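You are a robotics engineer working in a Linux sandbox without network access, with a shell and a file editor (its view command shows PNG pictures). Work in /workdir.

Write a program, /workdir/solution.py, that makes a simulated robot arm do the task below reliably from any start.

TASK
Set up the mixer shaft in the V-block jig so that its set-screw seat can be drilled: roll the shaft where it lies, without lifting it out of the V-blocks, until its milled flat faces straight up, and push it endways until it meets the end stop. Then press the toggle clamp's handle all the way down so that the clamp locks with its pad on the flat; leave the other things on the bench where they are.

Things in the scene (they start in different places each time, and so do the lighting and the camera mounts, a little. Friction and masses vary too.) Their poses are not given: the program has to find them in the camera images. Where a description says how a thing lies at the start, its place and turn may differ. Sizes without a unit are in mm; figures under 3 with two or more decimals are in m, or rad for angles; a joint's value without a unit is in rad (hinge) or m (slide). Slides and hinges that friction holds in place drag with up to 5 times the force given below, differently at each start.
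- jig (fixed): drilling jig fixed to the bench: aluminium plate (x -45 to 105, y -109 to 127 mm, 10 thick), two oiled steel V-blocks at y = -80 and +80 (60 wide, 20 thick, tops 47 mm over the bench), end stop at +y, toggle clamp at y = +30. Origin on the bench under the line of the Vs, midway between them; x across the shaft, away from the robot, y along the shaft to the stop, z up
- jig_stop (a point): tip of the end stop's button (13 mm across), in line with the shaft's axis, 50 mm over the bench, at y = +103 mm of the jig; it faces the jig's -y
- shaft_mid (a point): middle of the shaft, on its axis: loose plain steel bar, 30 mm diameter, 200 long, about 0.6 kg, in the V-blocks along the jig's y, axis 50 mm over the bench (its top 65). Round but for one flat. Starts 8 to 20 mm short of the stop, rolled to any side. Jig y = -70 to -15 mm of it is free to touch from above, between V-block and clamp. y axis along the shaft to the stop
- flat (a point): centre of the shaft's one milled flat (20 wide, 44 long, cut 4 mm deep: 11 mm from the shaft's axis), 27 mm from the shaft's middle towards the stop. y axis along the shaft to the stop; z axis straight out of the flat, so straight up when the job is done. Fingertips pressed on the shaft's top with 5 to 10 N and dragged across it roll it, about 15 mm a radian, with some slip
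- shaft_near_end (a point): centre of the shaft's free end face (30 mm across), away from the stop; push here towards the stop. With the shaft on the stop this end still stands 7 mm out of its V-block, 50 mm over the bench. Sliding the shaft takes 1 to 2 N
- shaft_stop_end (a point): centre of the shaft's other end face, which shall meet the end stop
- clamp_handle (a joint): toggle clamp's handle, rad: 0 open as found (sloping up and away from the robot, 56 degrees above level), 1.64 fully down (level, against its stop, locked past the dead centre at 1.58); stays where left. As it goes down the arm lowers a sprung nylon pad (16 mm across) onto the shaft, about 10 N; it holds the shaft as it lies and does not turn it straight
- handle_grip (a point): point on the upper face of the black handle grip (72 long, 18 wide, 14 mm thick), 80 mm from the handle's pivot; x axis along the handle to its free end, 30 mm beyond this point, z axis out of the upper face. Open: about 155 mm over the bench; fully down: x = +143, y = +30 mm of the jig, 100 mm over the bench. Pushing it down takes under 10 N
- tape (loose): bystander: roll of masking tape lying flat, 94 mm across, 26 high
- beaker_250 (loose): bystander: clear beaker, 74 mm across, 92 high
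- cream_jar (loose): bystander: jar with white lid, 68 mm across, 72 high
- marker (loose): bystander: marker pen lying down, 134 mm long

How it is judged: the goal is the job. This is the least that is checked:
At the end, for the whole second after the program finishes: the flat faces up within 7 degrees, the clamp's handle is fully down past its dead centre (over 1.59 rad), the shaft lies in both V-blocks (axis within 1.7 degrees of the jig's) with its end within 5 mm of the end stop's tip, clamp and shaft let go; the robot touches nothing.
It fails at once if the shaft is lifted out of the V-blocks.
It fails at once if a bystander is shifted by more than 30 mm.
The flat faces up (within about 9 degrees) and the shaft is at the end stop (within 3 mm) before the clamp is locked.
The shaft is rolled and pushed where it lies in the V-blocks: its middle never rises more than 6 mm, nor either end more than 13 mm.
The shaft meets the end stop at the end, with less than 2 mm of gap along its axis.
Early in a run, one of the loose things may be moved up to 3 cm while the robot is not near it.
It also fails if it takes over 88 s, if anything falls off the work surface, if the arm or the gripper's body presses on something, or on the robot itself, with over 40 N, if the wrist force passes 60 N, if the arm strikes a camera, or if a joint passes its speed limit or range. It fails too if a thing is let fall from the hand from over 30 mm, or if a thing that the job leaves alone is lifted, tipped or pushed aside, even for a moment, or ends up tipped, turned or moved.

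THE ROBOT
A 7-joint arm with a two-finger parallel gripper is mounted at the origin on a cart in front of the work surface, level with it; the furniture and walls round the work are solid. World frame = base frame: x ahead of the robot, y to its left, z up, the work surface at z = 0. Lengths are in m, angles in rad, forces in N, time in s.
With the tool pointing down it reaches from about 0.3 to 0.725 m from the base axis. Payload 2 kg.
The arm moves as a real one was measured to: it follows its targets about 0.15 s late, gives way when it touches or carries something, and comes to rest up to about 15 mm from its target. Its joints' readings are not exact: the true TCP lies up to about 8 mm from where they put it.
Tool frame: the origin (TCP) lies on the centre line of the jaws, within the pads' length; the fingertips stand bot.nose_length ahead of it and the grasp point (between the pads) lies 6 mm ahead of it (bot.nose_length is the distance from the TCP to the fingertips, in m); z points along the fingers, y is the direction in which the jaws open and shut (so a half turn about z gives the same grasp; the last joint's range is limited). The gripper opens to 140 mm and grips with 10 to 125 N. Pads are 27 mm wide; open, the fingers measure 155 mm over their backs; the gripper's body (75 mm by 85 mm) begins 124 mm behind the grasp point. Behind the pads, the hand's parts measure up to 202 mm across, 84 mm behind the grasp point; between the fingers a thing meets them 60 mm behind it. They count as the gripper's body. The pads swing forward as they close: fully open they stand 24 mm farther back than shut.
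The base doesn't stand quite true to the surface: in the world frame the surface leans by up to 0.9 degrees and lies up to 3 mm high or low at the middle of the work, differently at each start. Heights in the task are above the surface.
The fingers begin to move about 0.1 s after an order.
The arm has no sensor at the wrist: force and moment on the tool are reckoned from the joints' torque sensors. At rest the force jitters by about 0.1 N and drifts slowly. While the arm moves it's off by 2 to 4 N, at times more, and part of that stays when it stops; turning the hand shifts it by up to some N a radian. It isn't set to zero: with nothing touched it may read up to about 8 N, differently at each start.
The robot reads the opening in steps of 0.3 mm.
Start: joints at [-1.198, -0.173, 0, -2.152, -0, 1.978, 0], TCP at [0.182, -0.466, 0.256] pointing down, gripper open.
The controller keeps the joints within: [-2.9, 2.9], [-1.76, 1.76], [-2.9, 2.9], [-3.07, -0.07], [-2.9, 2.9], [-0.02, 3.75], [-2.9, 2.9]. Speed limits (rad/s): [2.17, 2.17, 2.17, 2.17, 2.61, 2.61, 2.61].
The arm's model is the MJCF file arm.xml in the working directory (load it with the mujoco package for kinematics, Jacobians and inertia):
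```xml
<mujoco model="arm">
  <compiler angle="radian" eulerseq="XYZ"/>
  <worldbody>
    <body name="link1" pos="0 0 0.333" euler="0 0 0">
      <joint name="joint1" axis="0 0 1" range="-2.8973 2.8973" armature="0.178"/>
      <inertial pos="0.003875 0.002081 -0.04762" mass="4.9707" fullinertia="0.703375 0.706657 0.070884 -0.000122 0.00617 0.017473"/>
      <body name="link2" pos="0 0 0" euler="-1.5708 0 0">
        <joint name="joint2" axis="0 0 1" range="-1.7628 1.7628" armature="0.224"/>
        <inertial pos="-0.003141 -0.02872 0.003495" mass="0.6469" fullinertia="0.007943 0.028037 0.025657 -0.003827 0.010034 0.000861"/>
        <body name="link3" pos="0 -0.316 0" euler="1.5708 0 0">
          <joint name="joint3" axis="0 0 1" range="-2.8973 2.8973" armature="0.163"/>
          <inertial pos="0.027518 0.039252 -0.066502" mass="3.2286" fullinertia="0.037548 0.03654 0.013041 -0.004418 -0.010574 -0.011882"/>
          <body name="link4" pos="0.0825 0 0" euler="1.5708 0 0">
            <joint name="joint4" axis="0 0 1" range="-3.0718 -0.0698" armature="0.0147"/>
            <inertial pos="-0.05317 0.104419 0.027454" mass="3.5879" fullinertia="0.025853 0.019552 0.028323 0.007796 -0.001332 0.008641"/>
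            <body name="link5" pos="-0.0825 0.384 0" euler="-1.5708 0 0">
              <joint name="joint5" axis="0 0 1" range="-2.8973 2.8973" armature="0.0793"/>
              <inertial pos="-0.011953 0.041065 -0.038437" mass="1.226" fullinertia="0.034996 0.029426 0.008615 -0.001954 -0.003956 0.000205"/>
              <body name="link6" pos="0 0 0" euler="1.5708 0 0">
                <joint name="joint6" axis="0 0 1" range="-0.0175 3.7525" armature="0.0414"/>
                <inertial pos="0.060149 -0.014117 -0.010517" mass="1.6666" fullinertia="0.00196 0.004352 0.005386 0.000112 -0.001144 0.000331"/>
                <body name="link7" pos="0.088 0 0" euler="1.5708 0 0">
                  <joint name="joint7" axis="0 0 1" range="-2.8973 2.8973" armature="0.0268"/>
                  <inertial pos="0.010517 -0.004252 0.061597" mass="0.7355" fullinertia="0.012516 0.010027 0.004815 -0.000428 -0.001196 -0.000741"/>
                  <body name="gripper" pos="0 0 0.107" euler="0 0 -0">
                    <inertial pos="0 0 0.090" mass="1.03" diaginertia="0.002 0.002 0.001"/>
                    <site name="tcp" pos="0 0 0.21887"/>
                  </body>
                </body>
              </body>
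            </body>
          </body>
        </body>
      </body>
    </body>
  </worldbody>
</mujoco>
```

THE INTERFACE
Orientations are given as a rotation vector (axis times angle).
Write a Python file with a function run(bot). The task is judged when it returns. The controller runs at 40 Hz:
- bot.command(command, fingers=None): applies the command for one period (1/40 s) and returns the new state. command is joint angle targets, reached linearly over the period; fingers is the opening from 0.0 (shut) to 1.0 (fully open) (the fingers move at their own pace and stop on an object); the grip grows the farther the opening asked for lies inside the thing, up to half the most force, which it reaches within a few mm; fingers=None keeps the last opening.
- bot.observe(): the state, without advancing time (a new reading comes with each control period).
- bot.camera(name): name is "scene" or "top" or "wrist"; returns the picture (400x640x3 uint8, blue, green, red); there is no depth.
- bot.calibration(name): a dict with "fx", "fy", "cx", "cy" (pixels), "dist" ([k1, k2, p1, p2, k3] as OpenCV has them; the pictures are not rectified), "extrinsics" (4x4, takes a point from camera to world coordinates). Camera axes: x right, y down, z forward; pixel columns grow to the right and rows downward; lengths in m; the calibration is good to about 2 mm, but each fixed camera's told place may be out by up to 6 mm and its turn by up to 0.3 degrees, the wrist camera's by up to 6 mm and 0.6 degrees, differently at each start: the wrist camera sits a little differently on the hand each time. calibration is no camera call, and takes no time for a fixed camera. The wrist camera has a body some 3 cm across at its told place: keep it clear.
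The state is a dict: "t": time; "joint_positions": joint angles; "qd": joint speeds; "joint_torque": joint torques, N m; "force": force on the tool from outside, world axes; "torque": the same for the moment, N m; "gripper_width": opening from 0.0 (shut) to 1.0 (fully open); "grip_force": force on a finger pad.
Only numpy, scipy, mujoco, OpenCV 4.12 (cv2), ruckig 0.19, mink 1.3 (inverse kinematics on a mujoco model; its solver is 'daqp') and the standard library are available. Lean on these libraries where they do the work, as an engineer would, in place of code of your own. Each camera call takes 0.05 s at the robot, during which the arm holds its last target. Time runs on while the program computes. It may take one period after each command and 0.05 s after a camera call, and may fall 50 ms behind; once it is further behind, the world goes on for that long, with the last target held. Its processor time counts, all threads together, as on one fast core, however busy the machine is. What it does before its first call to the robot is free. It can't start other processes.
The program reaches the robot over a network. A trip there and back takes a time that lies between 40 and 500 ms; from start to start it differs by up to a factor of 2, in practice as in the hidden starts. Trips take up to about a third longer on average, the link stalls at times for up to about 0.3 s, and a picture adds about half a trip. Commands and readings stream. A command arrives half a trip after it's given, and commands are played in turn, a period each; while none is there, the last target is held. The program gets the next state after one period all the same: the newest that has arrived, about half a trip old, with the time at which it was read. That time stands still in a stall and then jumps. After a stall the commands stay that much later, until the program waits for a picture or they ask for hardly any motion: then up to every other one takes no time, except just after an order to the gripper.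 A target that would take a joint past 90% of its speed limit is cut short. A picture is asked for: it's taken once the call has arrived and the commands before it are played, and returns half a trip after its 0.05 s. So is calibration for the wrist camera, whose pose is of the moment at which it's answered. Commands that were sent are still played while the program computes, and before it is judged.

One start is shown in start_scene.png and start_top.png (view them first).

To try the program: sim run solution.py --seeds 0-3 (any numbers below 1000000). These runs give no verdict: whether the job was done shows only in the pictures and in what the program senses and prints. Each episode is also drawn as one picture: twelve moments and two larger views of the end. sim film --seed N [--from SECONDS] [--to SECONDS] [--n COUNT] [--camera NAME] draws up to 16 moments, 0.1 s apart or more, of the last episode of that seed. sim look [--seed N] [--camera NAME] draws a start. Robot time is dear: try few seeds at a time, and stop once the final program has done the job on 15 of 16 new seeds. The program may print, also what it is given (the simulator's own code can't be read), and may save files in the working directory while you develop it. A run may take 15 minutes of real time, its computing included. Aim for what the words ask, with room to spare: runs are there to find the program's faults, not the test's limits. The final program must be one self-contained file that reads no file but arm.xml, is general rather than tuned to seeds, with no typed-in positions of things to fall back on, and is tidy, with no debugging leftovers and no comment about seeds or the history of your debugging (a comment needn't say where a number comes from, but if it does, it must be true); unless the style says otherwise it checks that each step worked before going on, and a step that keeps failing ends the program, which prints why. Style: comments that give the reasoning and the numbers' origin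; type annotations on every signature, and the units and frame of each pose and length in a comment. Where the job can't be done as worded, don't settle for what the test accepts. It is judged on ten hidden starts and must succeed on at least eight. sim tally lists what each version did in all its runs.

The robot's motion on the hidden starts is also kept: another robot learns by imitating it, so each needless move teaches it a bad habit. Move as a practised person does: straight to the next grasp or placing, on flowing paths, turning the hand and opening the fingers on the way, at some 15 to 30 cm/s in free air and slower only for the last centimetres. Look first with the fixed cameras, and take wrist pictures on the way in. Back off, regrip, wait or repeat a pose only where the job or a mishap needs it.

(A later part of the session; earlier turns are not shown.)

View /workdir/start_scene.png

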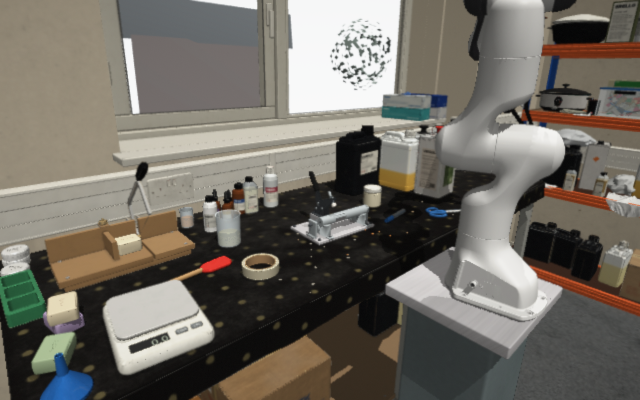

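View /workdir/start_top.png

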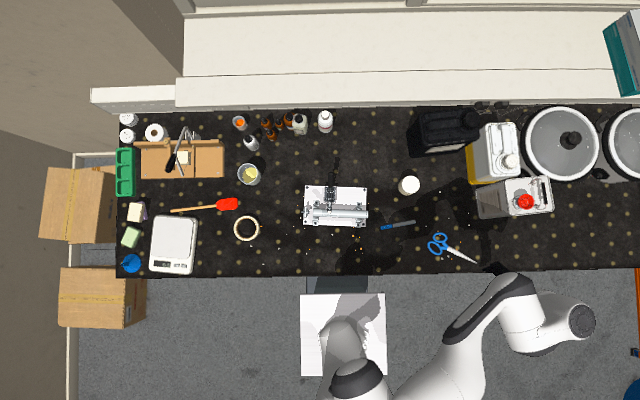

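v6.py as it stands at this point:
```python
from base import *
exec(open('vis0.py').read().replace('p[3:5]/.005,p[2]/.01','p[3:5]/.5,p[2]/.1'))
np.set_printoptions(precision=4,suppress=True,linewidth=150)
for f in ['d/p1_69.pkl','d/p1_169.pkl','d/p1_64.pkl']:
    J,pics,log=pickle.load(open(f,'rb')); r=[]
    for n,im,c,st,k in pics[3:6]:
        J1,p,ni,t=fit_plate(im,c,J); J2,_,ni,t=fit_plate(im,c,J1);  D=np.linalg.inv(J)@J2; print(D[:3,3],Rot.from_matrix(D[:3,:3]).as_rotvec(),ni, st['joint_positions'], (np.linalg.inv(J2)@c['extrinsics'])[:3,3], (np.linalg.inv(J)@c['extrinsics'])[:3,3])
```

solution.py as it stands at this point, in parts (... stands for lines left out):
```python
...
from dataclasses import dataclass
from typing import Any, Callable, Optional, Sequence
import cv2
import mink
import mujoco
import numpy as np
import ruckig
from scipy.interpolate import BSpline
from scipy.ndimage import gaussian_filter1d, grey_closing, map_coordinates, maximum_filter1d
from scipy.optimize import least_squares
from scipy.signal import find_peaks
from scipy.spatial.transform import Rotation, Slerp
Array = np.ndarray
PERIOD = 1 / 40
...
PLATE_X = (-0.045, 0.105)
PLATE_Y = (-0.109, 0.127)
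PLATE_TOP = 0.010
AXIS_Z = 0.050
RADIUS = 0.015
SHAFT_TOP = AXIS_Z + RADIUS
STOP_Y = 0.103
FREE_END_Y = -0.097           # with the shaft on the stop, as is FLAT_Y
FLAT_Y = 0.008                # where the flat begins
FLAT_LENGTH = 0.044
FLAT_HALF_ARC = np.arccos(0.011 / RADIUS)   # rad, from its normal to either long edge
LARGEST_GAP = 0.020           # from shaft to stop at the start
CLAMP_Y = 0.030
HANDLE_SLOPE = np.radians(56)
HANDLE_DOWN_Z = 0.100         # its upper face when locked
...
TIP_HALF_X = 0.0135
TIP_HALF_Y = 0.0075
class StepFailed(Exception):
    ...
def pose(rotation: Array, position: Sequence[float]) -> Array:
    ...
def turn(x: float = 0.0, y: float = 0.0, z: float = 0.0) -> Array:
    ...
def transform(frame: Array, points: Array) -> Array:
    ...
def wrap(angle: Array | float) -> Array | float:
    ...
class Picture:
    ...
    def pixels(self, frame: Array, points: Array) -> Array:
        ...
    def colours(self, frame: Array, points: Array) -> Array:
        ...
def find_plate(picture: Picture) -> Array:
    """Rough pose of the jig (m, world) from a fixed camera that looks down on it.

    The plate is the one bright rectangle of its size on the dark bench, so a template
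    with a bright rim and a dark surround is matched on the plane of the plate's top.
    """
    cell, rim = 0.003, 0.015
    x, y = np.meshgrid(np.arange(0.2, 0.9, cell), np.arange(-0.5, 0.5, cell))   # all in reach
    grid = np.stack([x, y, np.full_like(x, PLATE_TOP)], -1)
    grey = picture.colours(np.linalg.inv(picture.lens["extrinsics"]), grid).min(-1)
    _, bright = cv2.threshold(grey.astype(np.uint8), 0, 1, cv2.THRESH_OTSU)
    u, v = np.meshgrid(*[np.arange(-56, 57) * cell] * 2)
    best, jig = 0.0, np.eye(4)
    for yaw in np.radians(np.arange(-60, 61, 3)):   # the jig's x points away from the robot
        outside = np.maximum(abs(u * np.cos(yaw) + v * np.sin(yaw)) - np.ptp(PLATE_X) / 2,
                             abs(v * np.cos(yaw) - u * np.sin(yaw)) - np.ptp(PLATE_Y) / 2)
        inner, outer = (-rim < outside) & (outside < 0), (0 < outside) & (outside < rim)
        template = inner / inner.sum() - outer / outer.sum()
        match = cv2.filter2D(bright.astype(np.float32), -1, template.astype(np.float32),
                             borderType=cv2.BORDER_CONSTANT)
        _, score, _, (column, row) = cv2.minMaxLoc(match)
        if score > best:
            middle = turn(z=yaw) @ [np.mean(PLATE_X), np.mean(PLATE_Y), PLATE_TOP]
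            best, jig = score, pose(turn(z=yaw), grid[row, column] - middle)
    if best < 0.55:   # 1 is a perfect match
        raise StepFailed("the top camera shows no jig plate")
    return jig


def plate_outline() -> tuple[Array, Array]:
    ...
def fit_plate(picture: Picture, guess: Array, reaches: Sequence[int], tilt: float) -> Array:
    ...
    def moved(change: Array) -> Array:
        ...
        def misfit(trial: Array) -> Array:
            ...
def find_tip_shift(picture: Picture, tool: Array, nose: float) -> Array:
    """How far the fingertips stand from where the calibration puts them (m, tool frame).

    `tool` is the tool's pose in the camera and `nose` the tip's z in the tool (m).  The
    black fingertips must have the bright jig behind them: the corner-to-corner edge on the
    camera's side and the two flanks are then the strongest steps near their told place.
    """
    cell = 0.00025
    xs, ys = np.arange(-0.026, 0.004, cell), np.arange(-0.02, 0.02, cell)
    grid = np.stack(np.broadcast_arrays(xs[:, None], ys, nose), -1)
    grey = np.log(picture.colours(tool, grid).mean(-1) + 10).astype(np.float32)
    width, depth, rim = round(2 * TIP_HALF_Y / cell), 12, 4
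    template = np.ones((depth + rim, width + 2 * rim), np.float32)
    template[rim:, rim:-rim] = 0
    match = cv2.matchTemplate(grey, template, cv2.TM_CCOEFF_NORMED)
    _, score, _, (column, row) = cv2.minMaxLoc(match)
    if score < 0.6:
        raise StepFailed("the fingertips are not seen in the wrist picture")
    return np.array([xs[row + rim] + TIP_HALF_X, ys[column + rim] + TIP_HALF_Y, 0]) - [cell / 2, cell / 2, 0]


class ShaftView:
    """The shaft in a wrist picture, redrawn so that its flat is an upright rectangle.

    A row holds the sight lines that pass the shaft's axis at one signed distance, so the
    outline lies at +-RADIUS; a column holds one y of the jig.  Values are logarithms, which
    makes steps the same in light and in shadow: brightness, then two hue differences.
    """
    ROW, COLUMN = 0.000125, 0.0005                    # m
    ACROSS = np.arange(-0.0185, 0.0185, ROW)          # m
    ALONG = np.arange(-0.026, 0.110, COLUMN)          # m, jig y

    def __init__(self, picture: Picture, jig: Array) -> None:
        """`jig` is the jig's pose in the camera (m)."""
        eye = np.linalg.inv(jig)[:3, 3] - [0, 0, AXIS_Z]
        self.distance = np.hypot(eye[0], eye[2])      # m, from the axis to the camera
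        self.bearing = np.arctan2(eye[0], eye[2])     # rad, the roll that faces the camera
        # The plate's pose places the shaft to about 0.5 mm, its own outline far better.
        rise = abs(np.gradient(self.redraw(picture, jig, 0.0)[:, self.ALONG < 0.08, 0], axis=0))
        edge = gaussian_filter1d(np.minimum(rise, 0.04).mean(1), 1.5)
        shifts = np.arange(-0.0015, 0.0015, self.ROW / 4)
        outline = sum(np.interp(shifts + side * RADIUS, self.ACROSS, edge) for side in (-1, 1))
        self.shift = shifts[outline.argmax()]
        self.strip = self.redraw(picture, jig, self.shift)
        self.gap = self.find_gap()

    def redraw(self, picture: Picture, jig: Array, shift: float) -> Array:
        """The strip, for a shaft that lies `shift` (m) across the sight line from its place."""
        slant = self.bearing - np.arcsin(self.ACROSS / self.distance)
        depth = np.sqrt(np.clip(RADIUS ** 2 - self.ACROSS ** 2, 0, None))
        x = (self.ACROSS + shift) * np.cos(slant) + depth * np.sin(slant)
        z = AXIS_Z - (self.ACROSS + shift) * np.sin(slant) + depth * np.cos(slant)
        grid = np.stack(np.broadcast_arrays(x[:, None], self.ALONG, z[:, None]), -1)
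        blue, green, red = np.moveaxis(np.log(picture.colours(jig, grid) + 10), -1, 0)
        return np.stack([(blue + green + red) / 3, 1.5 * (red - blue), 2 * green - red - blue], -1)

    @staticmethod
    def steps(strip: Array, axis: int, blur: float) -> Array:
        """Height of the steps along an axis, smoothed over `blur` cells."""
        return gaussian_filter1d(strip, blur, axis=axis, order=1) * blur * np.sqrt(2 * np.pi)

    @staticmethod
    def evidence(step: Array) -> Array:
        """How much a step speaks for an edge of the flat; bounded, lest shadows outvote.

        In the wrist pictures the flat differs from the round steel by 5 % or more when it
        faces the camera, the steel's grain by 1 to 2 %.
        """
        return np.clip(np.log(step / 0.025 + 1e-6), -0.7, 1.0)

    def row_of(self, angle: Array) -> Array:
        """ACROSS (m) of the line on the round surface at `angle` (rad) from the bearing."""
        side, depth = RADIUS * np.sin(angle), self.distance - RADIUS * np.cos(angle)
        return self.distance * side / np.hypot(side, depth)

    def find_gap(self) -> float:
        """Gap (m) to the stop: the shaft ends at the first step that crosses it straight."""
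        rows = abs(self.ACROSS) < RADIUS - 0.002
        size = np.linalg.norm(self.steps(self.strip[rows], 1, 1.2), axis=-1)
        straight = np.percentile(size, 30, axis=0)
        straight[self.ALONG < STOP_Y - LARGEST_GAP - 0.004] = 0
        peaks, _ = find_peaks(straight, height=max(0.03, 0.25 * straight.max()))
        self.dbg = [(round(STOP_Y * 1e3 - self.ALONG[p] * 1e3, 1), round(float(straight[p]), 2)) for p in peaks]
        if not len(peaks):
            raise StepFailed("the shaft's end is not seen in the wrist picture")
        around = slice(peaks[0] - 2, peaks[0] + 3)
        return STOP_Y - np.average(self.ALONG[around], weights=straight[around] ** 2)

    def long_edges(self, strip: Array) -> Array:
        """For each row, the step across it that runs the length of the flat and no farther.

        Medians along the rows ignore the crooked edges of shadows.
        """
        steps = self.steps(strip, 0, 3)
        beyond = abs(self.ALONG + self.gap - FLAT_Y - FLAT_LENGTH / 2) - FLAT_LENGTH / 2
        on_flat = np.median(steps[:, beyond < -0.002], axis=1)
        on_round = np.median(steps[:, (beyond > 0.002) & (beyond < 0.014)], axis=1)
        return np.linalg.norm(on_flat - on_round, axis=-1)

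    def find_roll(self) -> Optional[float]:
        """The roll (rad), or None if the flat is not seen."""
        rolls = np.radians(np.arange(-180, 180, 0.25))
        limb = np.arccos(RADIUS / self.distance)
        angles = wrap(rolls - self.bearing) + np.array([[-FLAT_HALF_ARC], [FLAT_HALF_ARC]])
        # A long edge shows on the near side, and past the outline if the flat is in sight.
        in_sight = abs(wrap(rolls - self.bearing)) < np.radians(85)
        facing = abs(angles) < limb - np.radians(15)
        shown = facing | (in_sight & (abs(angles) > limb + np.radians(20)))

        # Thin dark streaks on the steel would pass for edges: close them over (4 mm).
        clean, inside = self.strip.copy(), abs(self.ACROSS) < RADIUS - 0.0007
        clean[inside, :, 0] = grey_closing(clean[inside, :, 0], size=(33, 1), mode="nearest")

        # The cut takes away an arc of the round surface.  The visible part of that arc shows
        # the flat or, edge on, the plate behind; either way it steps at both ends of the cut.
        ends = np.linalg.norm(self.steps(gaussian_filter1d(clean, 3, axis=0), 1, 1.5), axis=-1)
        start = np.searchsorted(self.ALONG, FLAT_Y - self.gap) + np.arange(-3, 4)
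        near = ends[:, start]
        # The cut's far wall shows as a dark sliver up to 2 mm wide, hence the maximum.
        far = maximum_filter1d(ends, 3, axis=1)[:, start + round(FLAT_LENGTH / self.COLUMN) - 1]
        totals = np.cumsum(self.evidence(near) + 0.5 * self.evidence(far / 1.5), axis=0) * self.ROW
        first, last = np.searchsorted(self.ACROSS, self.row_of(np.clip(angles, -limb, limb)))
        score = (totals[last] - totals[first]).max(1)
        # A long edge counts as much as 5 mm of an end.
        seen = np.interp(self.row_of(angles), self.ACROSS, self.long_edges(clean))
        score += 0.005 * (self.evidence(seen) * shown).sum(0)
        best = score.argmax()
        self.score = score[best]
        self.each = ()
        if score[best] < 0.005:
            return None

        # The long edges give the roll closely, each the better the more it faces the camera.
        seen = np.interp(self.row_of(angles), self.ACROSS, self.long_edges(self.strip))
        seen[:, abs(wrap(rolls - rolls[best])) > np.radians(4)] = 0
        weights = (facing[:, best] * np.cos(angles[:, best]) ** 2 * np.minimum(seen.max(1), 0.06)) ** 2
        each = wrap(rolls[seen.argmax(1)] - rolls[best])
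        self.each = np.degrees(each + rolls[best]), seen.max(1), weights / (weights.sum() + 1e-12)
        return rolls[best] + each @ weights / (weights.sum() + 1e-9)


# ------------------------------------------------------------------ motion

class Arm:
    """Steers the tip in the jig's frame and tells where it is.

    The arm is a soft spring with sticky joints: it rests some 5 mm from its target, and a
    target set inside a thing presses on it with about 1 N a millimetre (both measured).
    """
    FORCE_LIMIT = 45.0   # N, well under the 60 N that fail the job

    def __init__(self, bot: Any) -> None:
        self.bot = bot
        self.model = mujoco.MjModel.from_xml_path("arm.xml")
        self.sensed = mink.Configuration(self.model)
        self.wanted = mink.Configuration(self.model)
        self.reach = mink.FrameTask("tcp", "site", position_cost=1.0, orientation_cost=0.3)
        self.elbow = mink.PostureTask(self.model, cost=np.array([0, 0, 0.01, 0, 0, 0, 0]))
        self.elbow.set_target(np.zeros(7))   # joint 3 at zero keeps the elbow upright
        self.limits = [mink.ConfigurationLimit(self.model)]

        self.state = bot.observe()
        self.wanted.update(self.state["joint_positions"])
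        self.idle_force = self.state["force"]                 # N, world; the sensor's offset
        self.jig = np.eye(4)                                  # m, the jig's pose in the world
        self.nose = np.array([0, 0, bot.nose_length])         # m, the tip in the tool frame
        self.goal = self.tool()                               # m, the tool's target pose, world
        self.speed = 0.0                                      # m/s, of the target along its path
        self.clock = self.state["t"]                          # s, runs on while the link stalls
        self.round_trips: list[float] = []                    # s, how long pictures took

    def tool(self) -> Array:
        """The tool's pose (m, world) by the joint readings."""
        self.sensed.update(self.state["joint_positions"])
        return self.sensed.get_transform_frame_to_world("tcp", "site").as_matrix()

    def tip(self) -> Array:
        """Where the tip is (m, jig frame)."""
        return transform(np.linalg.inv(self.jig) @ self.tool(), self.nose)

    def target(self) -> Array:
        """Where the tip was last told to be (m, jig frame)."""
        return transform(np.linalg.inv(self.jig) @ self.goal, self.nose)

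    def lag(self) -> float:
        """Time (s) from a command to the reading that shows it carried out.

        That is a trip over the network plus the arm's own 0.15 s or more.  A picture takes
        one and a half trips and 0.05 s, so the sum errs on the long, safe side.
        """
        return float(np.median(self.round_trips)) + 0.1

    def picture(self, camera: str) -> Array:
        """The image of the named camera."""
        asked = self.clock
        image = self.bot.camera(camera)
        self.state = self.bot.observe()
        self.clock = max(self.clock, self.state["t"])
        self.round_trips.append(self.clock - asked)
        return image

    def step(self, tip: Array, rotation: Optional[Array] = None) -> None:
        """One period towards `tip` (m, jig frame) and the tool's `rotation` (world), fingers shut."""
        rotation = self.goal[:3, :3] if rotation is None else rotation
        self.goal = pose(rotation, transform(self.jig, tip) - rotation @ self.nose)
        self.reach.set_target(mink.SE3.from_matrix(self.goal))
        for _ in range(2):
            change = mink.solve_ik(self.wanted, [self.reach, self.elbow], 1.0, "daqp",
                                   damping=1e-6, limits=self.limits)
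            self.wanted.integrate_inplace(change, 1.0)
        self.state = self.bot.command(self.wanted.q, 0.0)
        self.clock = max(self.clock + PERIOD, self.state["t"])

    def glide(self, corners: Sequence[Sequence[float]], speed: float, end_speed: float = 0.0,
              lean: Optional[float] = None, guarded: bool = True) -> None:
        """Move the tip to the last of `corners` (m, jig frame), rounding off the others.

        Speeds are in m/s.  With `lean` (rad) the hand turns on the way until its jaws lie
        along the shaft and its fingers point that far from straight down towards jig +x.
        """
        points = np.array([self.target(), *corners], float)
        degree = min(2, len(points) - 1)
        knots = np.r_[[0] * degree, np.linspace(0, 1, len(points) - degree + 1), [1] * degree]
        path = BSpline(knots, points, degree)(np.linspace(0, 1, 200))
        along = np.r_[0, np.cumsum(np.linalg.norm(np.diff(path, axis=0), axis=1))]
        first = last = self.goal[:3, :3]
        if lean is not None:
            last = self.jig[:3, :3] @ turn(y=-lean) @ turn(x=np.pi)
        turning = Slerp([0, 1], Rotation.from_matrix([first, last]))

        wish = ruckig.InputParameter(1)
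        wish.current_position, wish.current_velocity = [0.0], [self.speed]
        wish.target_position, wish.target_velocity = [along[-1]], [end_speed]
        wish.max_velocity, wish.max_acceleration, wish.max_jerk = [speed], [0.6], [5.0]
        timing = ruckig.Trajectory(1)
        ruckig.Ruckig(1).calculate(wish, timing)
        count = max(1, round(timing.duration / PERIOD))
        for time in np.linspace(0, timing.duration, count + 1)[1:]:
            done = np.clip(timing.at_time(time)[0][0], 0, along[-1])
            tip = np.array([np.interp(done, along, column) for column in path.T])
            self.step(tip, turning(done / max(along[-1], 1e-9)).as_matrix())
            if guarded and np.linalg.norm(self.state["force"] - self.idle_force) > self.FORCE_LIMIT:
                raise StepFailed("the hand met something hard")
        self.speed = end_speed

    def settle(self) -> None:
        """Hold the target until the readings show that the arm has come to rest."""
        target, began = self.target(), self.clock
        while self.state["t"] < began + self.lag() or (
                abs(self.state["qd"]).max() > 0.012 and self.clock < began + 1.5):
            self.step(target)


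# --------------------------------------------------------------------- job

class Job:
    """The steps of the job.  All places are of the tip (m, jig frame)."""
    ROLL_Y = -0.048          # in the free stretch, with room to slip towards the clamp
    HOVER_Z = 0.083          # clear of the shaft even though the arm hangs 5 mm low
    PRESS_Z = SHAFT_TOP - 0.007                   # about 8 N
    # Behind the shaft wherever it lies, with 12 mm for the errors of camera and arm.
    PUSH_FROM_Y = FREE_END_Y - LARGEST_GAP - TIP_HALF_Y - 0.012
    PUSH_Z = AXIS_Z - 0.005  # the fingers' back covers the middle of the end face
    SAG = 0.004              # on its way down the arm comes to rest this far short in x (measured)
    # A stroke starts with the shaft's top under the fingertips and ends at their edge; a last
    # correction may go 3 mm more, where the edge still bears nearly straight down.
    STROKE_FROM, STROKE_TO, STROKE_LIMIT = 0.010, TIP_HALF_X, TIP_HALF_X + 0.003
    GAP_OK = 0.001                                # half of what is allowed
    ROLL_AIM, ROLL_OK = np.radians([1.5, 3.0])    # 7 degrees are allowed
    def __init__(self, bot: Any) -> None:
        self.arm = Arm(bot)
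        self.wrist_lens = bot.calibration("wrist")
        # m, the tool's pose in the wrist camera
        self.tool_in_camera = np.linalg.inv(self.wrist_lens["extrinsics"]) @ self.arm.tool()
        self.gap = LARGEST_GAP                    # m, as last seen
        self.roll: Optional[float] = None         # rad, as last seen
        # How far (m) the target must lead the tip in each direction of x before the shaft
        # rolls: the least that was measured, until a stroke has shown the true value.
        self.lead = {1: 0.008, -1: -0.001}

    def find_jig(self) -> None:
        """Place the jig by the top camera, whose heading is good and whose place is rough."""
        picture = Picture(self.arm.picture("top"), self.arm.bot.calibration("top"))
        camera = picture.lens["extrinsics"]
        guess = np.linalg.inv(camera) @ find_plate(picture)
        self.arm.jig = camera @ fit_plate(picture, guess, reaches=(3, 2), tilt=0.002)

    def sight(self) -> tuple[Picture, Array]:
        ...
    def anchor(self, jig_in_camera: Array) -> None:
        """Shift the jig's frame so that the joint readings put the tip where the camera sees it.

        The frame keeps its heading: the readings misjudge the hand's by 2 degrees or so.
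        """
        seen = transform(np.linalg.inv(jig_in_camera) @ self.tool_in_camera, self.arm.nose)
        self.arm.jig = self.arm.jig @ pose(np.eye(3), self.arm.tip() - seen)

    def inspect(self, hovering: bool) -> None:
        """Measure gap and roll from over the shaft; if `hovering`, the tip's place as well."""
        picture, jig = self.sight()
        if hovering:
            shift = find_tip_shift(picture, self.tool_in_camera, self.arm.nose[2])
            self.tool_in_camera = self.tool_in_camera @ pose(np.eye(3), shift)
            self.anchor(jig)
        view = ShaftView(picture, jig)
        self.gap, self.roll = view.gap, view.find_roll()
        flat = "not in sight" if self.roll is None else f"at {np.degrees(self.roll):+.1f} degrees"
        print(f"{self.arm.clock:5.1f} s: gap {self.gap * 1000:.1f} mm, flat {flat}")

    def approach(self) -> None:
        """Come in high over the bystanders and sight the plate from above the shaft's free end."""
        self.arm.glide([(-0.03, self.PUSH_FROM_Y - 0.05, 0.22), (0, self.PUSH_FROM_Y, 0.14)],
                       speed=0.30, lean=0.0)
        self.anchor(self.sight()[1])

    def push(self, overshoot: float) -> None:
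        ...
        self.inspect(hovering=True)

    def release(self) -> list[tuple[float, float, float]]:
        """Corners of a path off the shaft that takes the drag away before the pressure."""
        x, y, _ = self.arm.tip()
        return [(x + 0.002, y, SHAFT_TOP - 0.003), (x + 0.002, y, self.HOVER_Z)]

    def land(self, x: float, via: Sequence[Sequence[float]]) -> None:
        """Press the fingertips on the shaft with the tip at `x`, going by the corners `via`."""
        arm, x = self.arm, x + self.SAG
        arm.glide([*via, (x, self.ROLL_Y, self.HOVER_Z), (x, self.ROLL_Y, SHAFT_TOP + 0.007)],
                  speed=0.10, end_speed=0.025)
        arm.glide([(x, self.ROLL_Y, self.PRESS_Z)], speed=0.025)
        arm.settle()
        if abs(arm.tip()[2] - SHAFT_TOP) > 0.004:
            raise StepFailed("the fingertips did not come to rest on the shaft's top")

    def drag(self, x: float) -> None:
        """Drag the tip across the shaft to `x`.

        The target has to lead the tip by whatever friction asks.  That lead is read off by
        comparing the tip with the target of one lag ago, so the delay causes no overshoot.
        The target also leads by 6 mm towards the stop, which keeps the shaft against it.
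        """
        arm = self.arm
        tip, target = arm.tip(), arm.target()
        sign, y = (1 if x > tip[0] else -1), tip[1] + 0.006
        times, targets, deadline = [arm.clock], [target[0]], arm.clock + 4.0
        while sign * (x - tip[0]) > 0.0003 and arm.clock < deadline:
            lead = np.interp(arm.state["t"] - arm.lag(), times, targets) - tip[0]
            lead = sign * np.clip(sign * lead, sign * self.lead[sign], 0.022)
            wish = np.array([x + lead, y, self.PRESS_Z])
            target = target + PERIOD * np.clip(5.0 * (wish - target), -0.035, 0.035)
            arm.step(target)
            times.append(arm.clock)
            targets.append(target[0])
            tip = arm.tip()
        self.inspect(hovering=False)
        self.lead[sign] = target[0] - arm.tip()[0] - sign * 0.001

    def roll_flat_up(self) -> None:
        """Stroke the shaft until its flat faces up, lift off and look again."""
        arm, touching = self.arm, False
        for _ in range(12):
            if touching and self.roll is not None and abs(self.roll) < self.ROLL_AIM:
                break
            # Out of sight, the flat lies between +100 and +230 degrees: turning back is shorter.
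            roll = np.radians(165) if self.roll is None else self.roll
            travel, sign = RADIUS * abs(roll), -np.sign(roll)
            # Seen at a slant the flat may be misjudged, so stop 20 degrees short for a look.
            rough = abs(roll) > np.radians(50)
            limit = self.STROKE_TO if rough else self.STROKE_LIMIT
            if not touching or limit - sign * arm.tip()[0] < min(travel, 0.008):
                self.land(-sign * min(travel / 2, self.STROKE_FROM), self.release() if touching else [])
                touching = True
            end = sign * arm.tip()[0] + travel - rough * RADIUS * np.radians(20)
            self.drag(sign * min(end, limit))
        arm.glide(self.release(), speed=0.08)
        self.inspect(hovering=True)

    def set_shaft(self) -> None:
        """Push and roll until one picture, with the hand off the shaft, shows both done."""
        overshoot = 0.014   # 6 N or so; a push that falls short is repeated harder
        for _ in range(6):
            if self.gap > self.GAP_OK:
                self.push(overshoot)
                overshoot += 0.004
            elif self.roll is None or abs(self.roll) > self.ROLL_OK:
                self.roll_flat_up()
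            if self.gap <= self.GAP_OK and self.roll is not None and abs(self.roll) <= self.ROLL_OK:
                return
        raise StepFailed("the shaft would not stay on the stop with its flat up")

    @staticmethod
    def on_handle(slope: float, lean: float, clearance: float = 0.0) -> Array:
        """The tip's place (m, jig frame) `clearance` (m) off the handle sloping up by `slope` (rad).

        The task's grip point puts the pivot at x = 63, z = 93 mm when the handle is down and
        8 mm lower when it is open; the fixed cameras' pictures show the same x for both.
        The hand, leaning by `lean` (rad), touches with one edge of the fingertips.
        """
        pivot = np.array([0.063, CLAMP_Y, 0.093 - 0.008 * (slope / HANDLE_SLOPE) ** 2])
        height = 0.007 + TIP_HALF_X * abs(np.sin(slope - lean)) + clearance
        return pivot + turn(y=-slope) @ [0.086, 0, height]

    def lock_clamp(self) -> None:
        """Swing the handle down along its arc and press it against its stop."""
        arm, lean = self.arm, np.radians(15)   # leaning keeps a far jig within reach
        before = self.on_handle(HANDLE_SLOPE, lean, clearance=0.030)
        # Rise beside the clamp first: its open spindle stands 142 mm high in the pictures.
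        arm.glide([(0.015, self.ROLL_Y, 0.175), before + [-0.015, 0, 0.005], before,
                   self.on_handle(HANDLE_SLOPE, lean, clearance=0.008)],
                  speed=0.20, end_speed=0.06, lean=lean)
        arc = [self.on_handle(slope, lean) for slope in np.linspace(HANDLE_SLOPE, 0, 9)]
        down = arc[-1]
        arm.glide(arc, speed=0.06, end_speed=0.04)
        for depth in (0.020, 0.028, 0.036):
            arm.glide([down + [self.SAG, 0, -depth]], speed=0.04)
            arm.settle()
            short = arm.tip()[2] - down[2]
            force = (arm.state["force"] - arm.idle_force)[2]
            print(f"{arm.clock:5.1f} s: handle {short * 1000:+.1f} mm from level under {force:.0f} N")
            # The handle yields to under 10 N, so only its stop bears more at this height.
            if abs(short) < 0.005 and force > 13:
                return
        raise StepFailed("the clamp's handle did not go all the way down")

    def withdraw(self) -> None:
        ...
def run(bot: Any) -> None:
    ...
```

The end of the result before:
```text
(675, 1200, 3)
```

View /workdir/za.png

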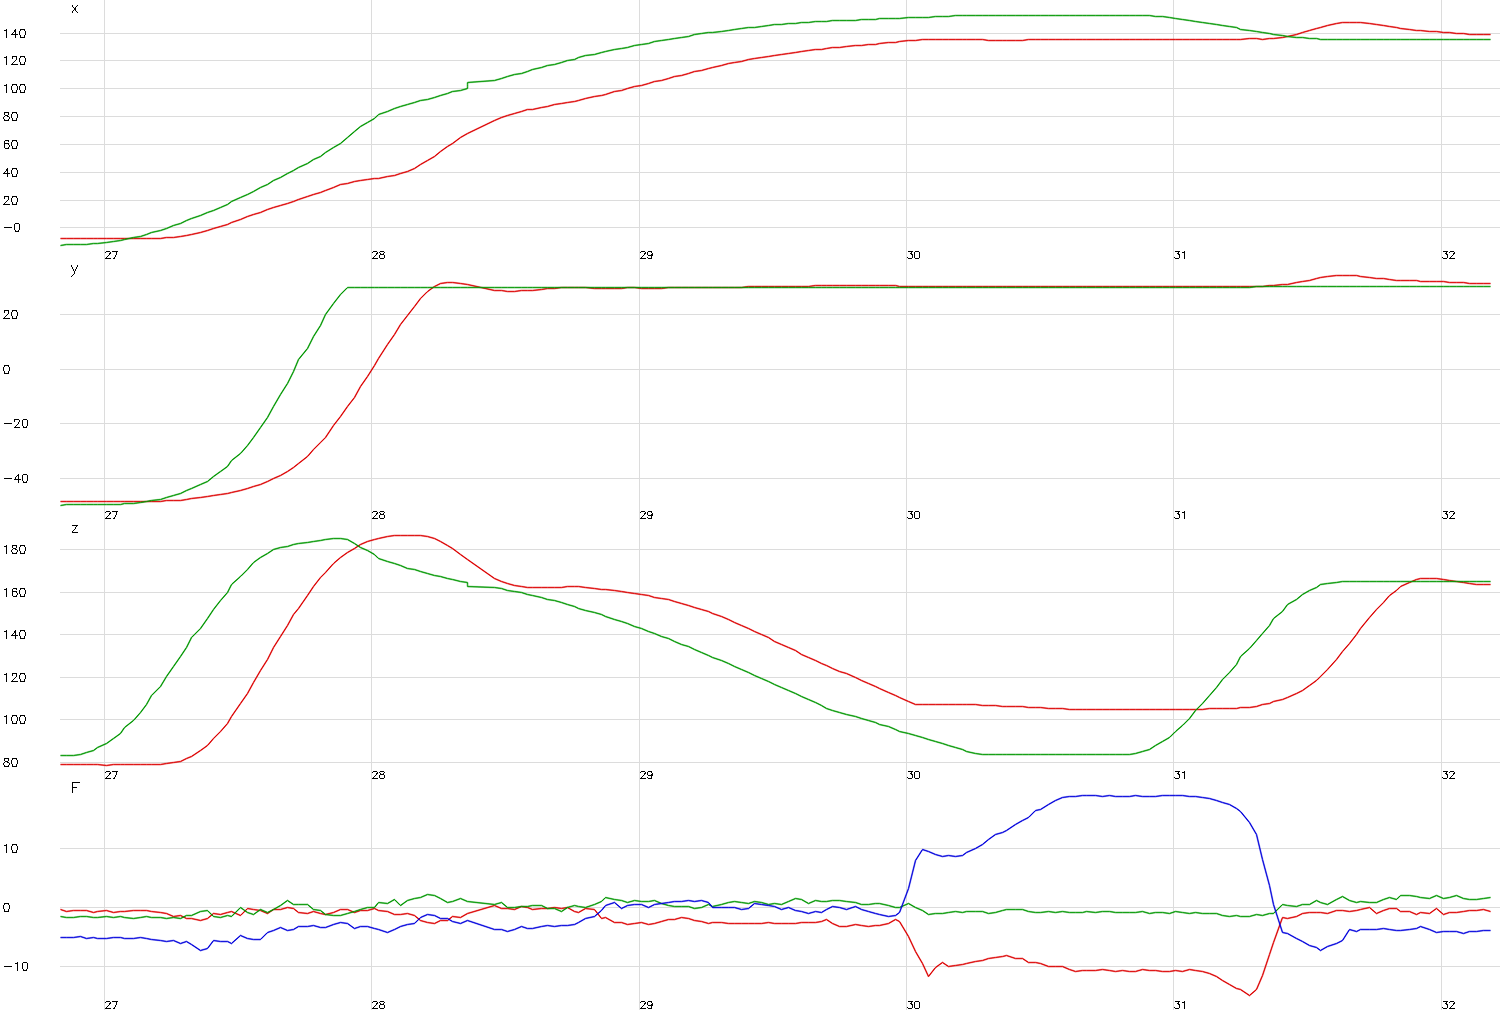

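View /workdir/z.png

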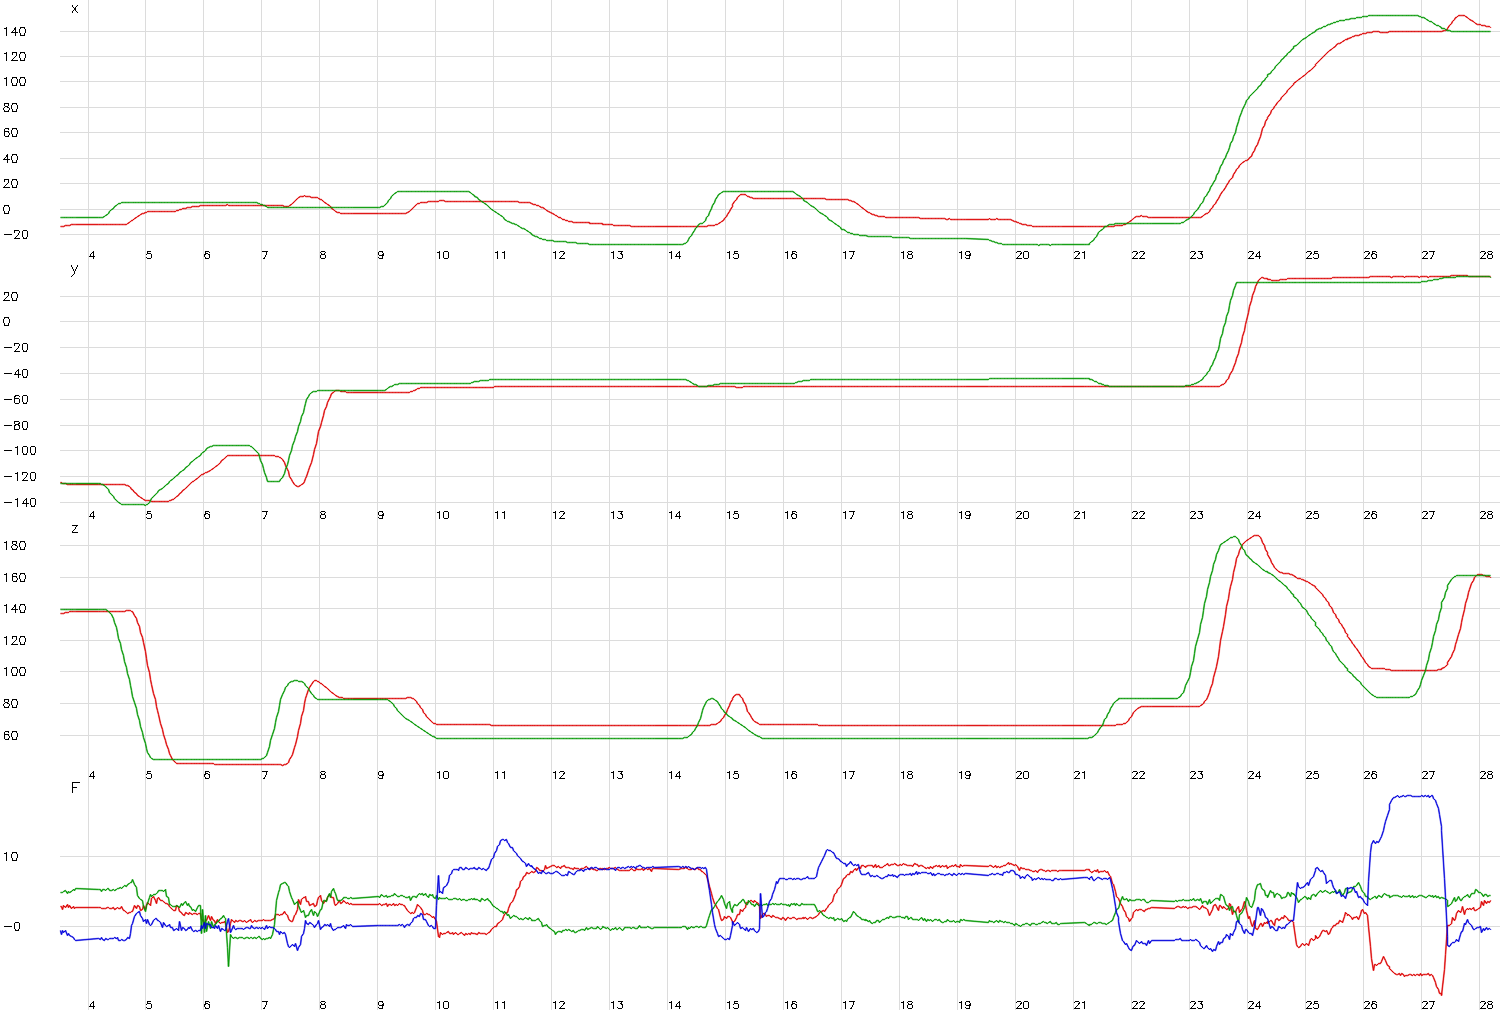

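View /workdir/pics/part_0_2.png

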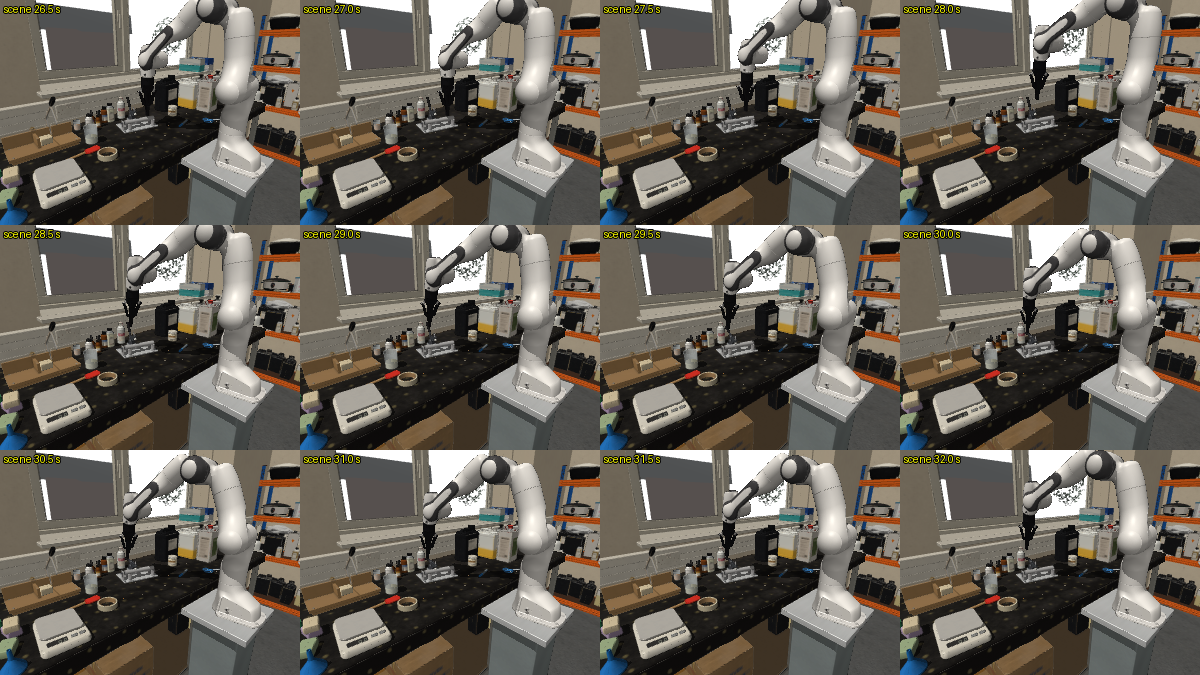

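```bash
cd /workdir; for s in $(seq 11 34); do sim look --seed $s --camera top; done | awk '{print $2}' > looks.txt; python -c "
import cv2
ims=[cv2.resize(cv2.imread(f.strip())[130:270,230:460],None,fx=1.4,fy=1.4,interpolation=cv2.INTER_CUBIC) for f in open('looks.txt')]
for i,m in enumerate(ims): cv2.putText(m,str(i+11),(3,190),0,.5,(0,255,255))
cv2.imwrite('z.png',cv2.vconcat([cv2.hconcat(ims[i:i+6]) for i in range(0,24,6)]))"
```

View /workdir/z.png

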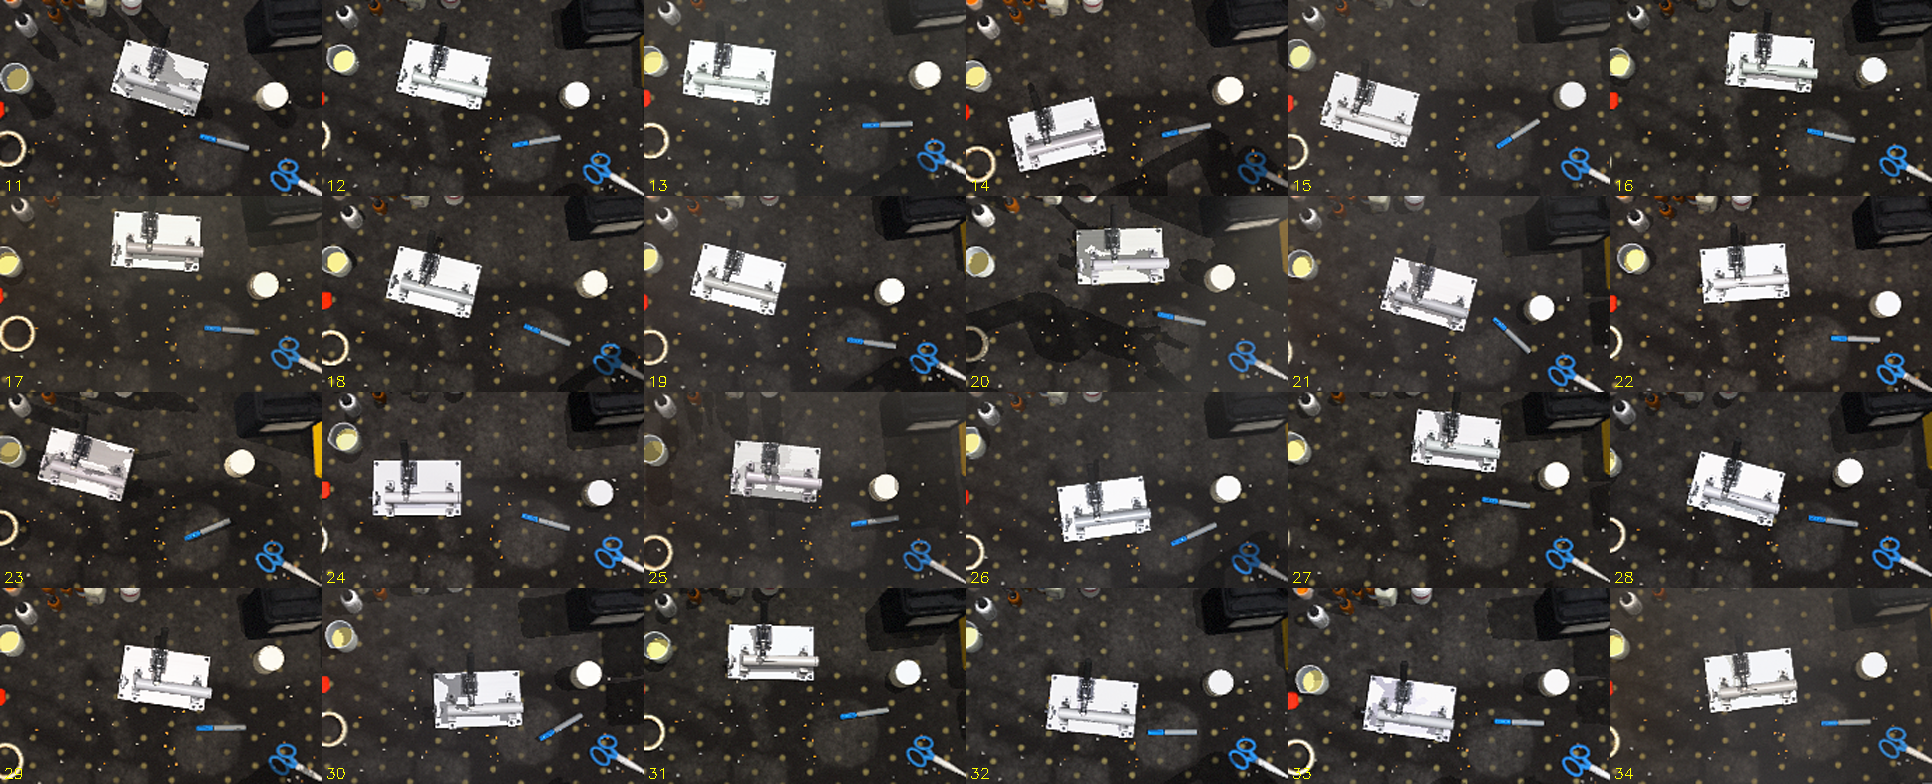

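```bash
cd /workdir; python - <<'E'
s=open('part2.py').read()
def rep(a,b):
    global s
    assert s.count(a)==1,a
    s=s.replace(a,b)
def between(a,b,new):
    global s
    i=s.index(a); j=s.index(b,i); s=s[:i]+new+s[j:]
rep("    PRESS_Z = SHAFT_TOP - 0.007                   # about 8 N\n","    PRESS_Z = SHAFT_TOP - 0.008                   # 8 to 9 N\n")
between("    # A stroke starts","    GAP_OK",'''    # Strokes run between these distances from the shaft's top.  Once the fingertips' edge
    # is past the top it skids downhill, so a stroke that must be exact ends 3 mm before that.
    STROKE_FROM, ROUGH_TO, EXACT_TO = 0.0115, TIP_HALF_X - 0.001, TIP_HALF_X - 0.003
''')
rep("np.radians([1.5, 3.0])","np.radians([2.0, 3.5])")
between("        # How far (m) the target must lead","\n    def find_jig",'''        # How far (m) the target must lead the tip in each direction of x before the shaft
        # rolls: less than was ever measured, until a stroke has shown the true value.
        self.lead = {1: 0.008, -1: -0.010}
''')
between("    def inspect(","    def approach",'''    def correct_tip(self, shift: Array) -> None:
        """Allow for a tip that stands `shift` (m, tool frame) from where the camera expected it."""
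        self.tool_in_camera = self.tool_in_camera @ pose(np.eye(3), shift)
        self.arm.jig = pose(np.eye(3), -self.arm.tool()[:3, :3] @ shift) @ self.arm.jig

    def inspect(self, hovering: bool) -> None:
        """Measure gap and roll from over the shaft; if `hovering`, the tip's place as well."""
        picture, jig = self.sight()
        if hovering:
            self.correct_tip(find_tip_shift(picture, self.tool_in_camera, self.arm.nose[2]))
            self.anchor(jig)
        view = ShaftView(picture, jig)
        self.gap, self.roll = view.gap, view.find_roll()
        flat = "not in sight" if self.roll is None else f"at {np.degrees(self.roll):+.1f} degrees"
        print(f"{self.arm.clock:5.1f} s: gap {self.gap * 1000:.1f} mm, flat {flat}")

''')
rep("(0, self.PUSH_FROM_Y, 0.14)]","(0, self.PUSH_FROM_Y - 0.01, 0.14)]")
between("    def land(","    def set_shaft",'''    def land(self, x: float, via: Sequence[Sequence[float]]) -> None:
        """Press the fingertips on the shaft with the tip at `x`, going by the corners `via`."""
        arm = self.arm
        x += self.SAG + 0.003 * np.sign(x - arm.tip()[0])   # friction holds it back 3 mm more
        arm.glide([*via, (x, self.ROLL_Y, self.HOVER_Z), (x, self.ROLL_Y, SHAFT_TOP + 0.008)],
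                  speed=0.10, end_speed=0.025)
        for deeper in (0.0, 0.005):
            arm.glide([(x, self.ROLL_Y, self.PRESS_Z - deeper)], speed=0.025)
            arm.settle()
            height = arm.tip()[2]
            if height - arm.target()[2] > 0.004 and height < SHAFT_TOP + 0.009:
                # The touch tells the one thing the picture cannot: how far along its sight
                # line the tip is.
                sight_line = arm.nose - np.linalg.inv(self.tool_in_camera)[:3, 3]
                self.correct_tip(sight_line / sight_line[2] * (height - SHAFT_TOP))
                return
        raise StepFailed("the fingertips did not come to rest on the shaft's top")

    def drag(self, x: float, tolerance: float) -> None:
        """Drag the tip across the shaft to within `tolerance` (m) of `x`, then look.

        The target has to lead the tip by whatever friction asks.  That lead is read off by
        comparing the tip with the target of one lag ago, so the delay causes no overshoot.
        The target also leads by 4 mm towards the stop, which keeps the shaft against it.
        """
        arm = self.arm
        tip, target = arm.tip(), arm.target()
        start, sign, y = tip[0], (1 if x > tip[0] else -1), tip[1] + 0.004
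        times, targets, deadline = [arm.clock], [target[0]], arm.clock + 4.0
        while sign * (x - tip[0]) > tolerance and arm.clock < deadline:
            lead = np.interp(arm.state["t"] - arm.lag(), times, targets) - tip[0]
            lead = sign * np.clip(sign * lead, sign * self.lead[sign], 0.025)
            wish = np.array([x + lead, y, self.PRESS_Z])
            target = target + PERIOD * np.clip(6.0 * (wish - target), -0.045, 0.045)
            arm.step(target)
            times.append(arm.clock)
            targets.append(target[0])
            tip = arm.tip()
        self.inspect(hovering=False)
        self.lead[sign] = target[0] - arm.tip()[0] - sign * 0.001
        print("DBG", np.round([start*1e3, x*1e3, arm.tip()[0]*1e3, self.lead[sign]*1e3], 1))

    def roll_flat_up(self) -> None:
        """Stroke the shaft until its flat faces up, lift off and look again."""
        arm, touching = self.arm, False
        for _ in range(10):
            # Out of sight, the flat lies between +100 and +230 degrees: turning back is shorter.
            roll = np.radians(165) if self.roll is None else self.roll
            if abs(roll) < self.ROLL_AIM:
                break
            travel, sign = RADIUS * abs(roll), -np.sign(roll)
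            rough = abs(roll) > np.radians(50)
            room = self.EXACT_TO - sign * arm.tip()[0]
            if not touching or room < (0.008 if rough else travel):
                self.land(-sign * min(travel / 2 + 0.002, self.STROKE_FROM), self.release() if touching else [])
                touching = True
            end = sign * arm.tip()[0] + travel
            if rough:   # seen at a slant the flat may be misjudged: stop 20 degrees short to look
                self.drag(sign * min(end - RADIUS * np.radians(15), self.ROUGH_TO + 0.0015), tolerance=0.0025)
            else:
                self.drag(sign * min(end, self.ROUGH_TO), tolerance=0.0004)
        arm.glide(self.release(), speed=0.08)
        self.inspect(hovering=True)

''')
rep("overshoot = 0.014   # 6 N or so;","overshoot = 0.017   # 6 N or so;")
rep("[0.086, 0, height]","[0.080 + 0.008 * slope / HANDLE_SLOPE, 0, height]")
rep("down + [self.SAG, 0, -depth]","down - [0, 0, depth]")
rep("if abs(short) < 0.005 and force > 13:","if -0.012 < short < 0.003 and force > 13:")
open('part2.py','w').write(s)
s=open('part1.py').read()
rep("    if best < 0.55:","    find_plate.best = best\n    if best < 0.55:")
open('part1.py','w').write(s)
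E
cat part1.py part2.py > solution.py; cat solution.py devtail.py > dev.py
python - <<'E'
import solution as S, pickle, cv2, numpy as np
c=pickle.load(open('d/p1_69.pkl','rb'))[1][0][2]
for f in open('looks.txt'):
    j=S.find_plate(S.Picture(cv2.imread(f.strip()),c)); print(j[:2,3].round(2),np.degrees(np.arctan2(j[1,0],j[0,0])).round(),round(S.find_plate.best,2),end=' | ')
E
sim run dev.py --seeds 14,17,20,23; ls -t d | head -4
```

```text
[ 0.55 -0.02] -18.0 0.83 | [0.56 0.08] -12.0 0.81 | [0.56 0.18] -6.0 0.81 | [0.4  0.15] 15.0 0.83 | [0.46 0.19] -15.0 0.84 | [ 0.59 -0.03] -6.0 0.76 | [ 0.64 -0.02] -3.0 0.76 | [0.53 0.11] -15.0 0.82 | [0.53 0.16] -15.0 0.8 | [ 0.6  -0.02] 3.0 0.83 | [0.49 0.03] -15.0 0.78 | [0.55 0.04] 6.0 0.78 | [0.56 0.18] -15.0 0.89 | [0.5  0.15] 0.0 0.86 | [0.54 0.05] -6.0 0.84 | [0.44 0.03] 9.0 0.8 | [ 0.63 -0.05] -6.0 0.81 | [0.5  0.07] -15.0 0.82 | [ 0.51 -0.04] -9.0 0.82 | [ 0.46 -0.02] 3.0 0.84 | [0.58 0.06] 0.0 0.78 | [0.44 0.06] -6.0 0.84 | [0.43 0.08] -9.0 0.82 | [0.51 0.02] 6.0 0.84 | seed 14: ran (25.76 s, 0.47 s of it while the program computed)
  peaks (forces smoothed over 0.04 s; joint_speed as a share of its limit): {'wrist_N': 17.68, 'joint_speed': 0.36}
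  printed:
      8.2 s: gap -0.0 mm, flat at -129.0 degrees
     11.5 s: gap 0.0 mm, flat at -14.6 degrees
    DBG [-16.3  13.5  13.7   6.8]
     15.5 s: gap 0.4 mm, flat at -0.1 degrees
    DBG [-7.7 -3.9 -4.1 10.1]
     16.8 s: gap 0.1 mm, flat at +0.4 degrees
     20.7 s: handle -2.3 mm from level under 18 N
    done: the shaft is on the stop with its flat up and the clamp is locked
    end 22.0333 lag 0.3666999999999797 jig [0.409 0.139 0.002] 13.0
     24.3 s: gap 0.1 mm, flat at +0.1 degrees
seed 17: ran (31.57 s, 0.57 s of it while the program computed)
  peaks (forces smoothed over 0.04 s; joint_speed as a share of its limit): {'wrist_N': 16.06, 'joint_speed': 0.31}
  printed:
      8.1 s: gap -0.1 mm, flat at +97.0 degrees
     11.8 s: gap 0.1 mm, flat at +97.5 degrees
    DBG [  9.7 -11.7 -10.4 -13.6]
     15.7 s: gap 0.1 mm, flat at +52.7 degrees
    DBG [ 15.5  -6.1  -4.9 -13.6]
     19.3 s: gap 0.0 mm, flat at +20.5 degrees
    DBG [ 11.8   2.    2.8 -13.3]
     21.2 s: gap 0.0 mm, flat at -1.5 degrees
    DBG [  2.8  -2.5  -2.4 -13.7]
     22.6 s: gap -0.1 mm, flat at -1.4 degrees
     26.6 s: handle -1.0 mm from level under 16 N
    done: the shaft is on the stop with its flat up and the clamp is locked
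    end 27.8583 lag 0.3708499999999745 jig [ 0.609 -0.034  0.004] -5.0
     30.1 s: gap 0.1 mm, flat at +12.6 degrees
seed 20: ran (23.19 s, 0.4 s of it while the program computed)
  peaks (forces smoothed over 0.04 s; joint_speed as a share of its limit): {'wrist_N': 14.75, 'joint_speed': 0.3}
  printed:
      8.3 s: gap -0.0 mm, flat at -64.2 degrees
     11.5 s: gap -0.0 mm, flat at -15.0 degrees
    DBG [-13.2  -0.3   0.6  10.2]
     12.9 s: gap -0.0 mm, flat at +0.9 degrees
    DBG [ 0.6  4.5  4.5 10.1]
     14.3 s: gap 0.1 mm, flat at +1.8 degrees
     18.2 s: handle -2.2 mm from level under 14 N
    done: the shaft is on the stop with its flat up and the clamp is locked
    end 19.5083 lag 0.3749999999999737 jig [ 0.582 -0.048  0.007] 1.0
     21.8 s: gap -0.0 mm, flat at +1.5 degrees
seed 23: ran (27.78 s, 0.4 s of it while the program computed)
  peaks (forces smoothed over 0.04 s; joint_speed as a share of its limit): {'wrist_N': 16.04, 'joint_speed': 0.34}
  printed:
      8.8 s: gap -0.5 mm, flat at +100.7 degrees
     12.8 s: gap -0.0 mm, flat at +33.3 degrees
    DBG [ 10.9 -11.5 -11.  -12. ]
     17.4 s: gap -0.2 mm, flat at +1.6 degrees
    DBG [  9.1   0.4   0.5 -11.9]
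     18.8 s: gap -0.2 mm, flat at +2.2 degrees
     22.7 s: handle -1.8 mm from level under 17 N
    done: the shaft is on the stop with its flat up and the clamp is locked
    end 24.049999999999994 lag 0.39999999999994296 jig [0.542 0.146 0.007] -14.0
     26.3 s: gap -0.1 mm, flat at +10.3 degrees
seed 14 drawn, picture: /workdir/pics/film_12_14.png
seed 17 drawn, picture: /workdir/pics/film_12_17.png
seed 20 drawn, picture: /workdir/pics/film_12_20.png
seed 23 drawn, picture: /workdir/pics/film_12_23.png
4 run
r_972.pkl
r_1142.pkl
r_1145.pkl
r_947.pkl
```

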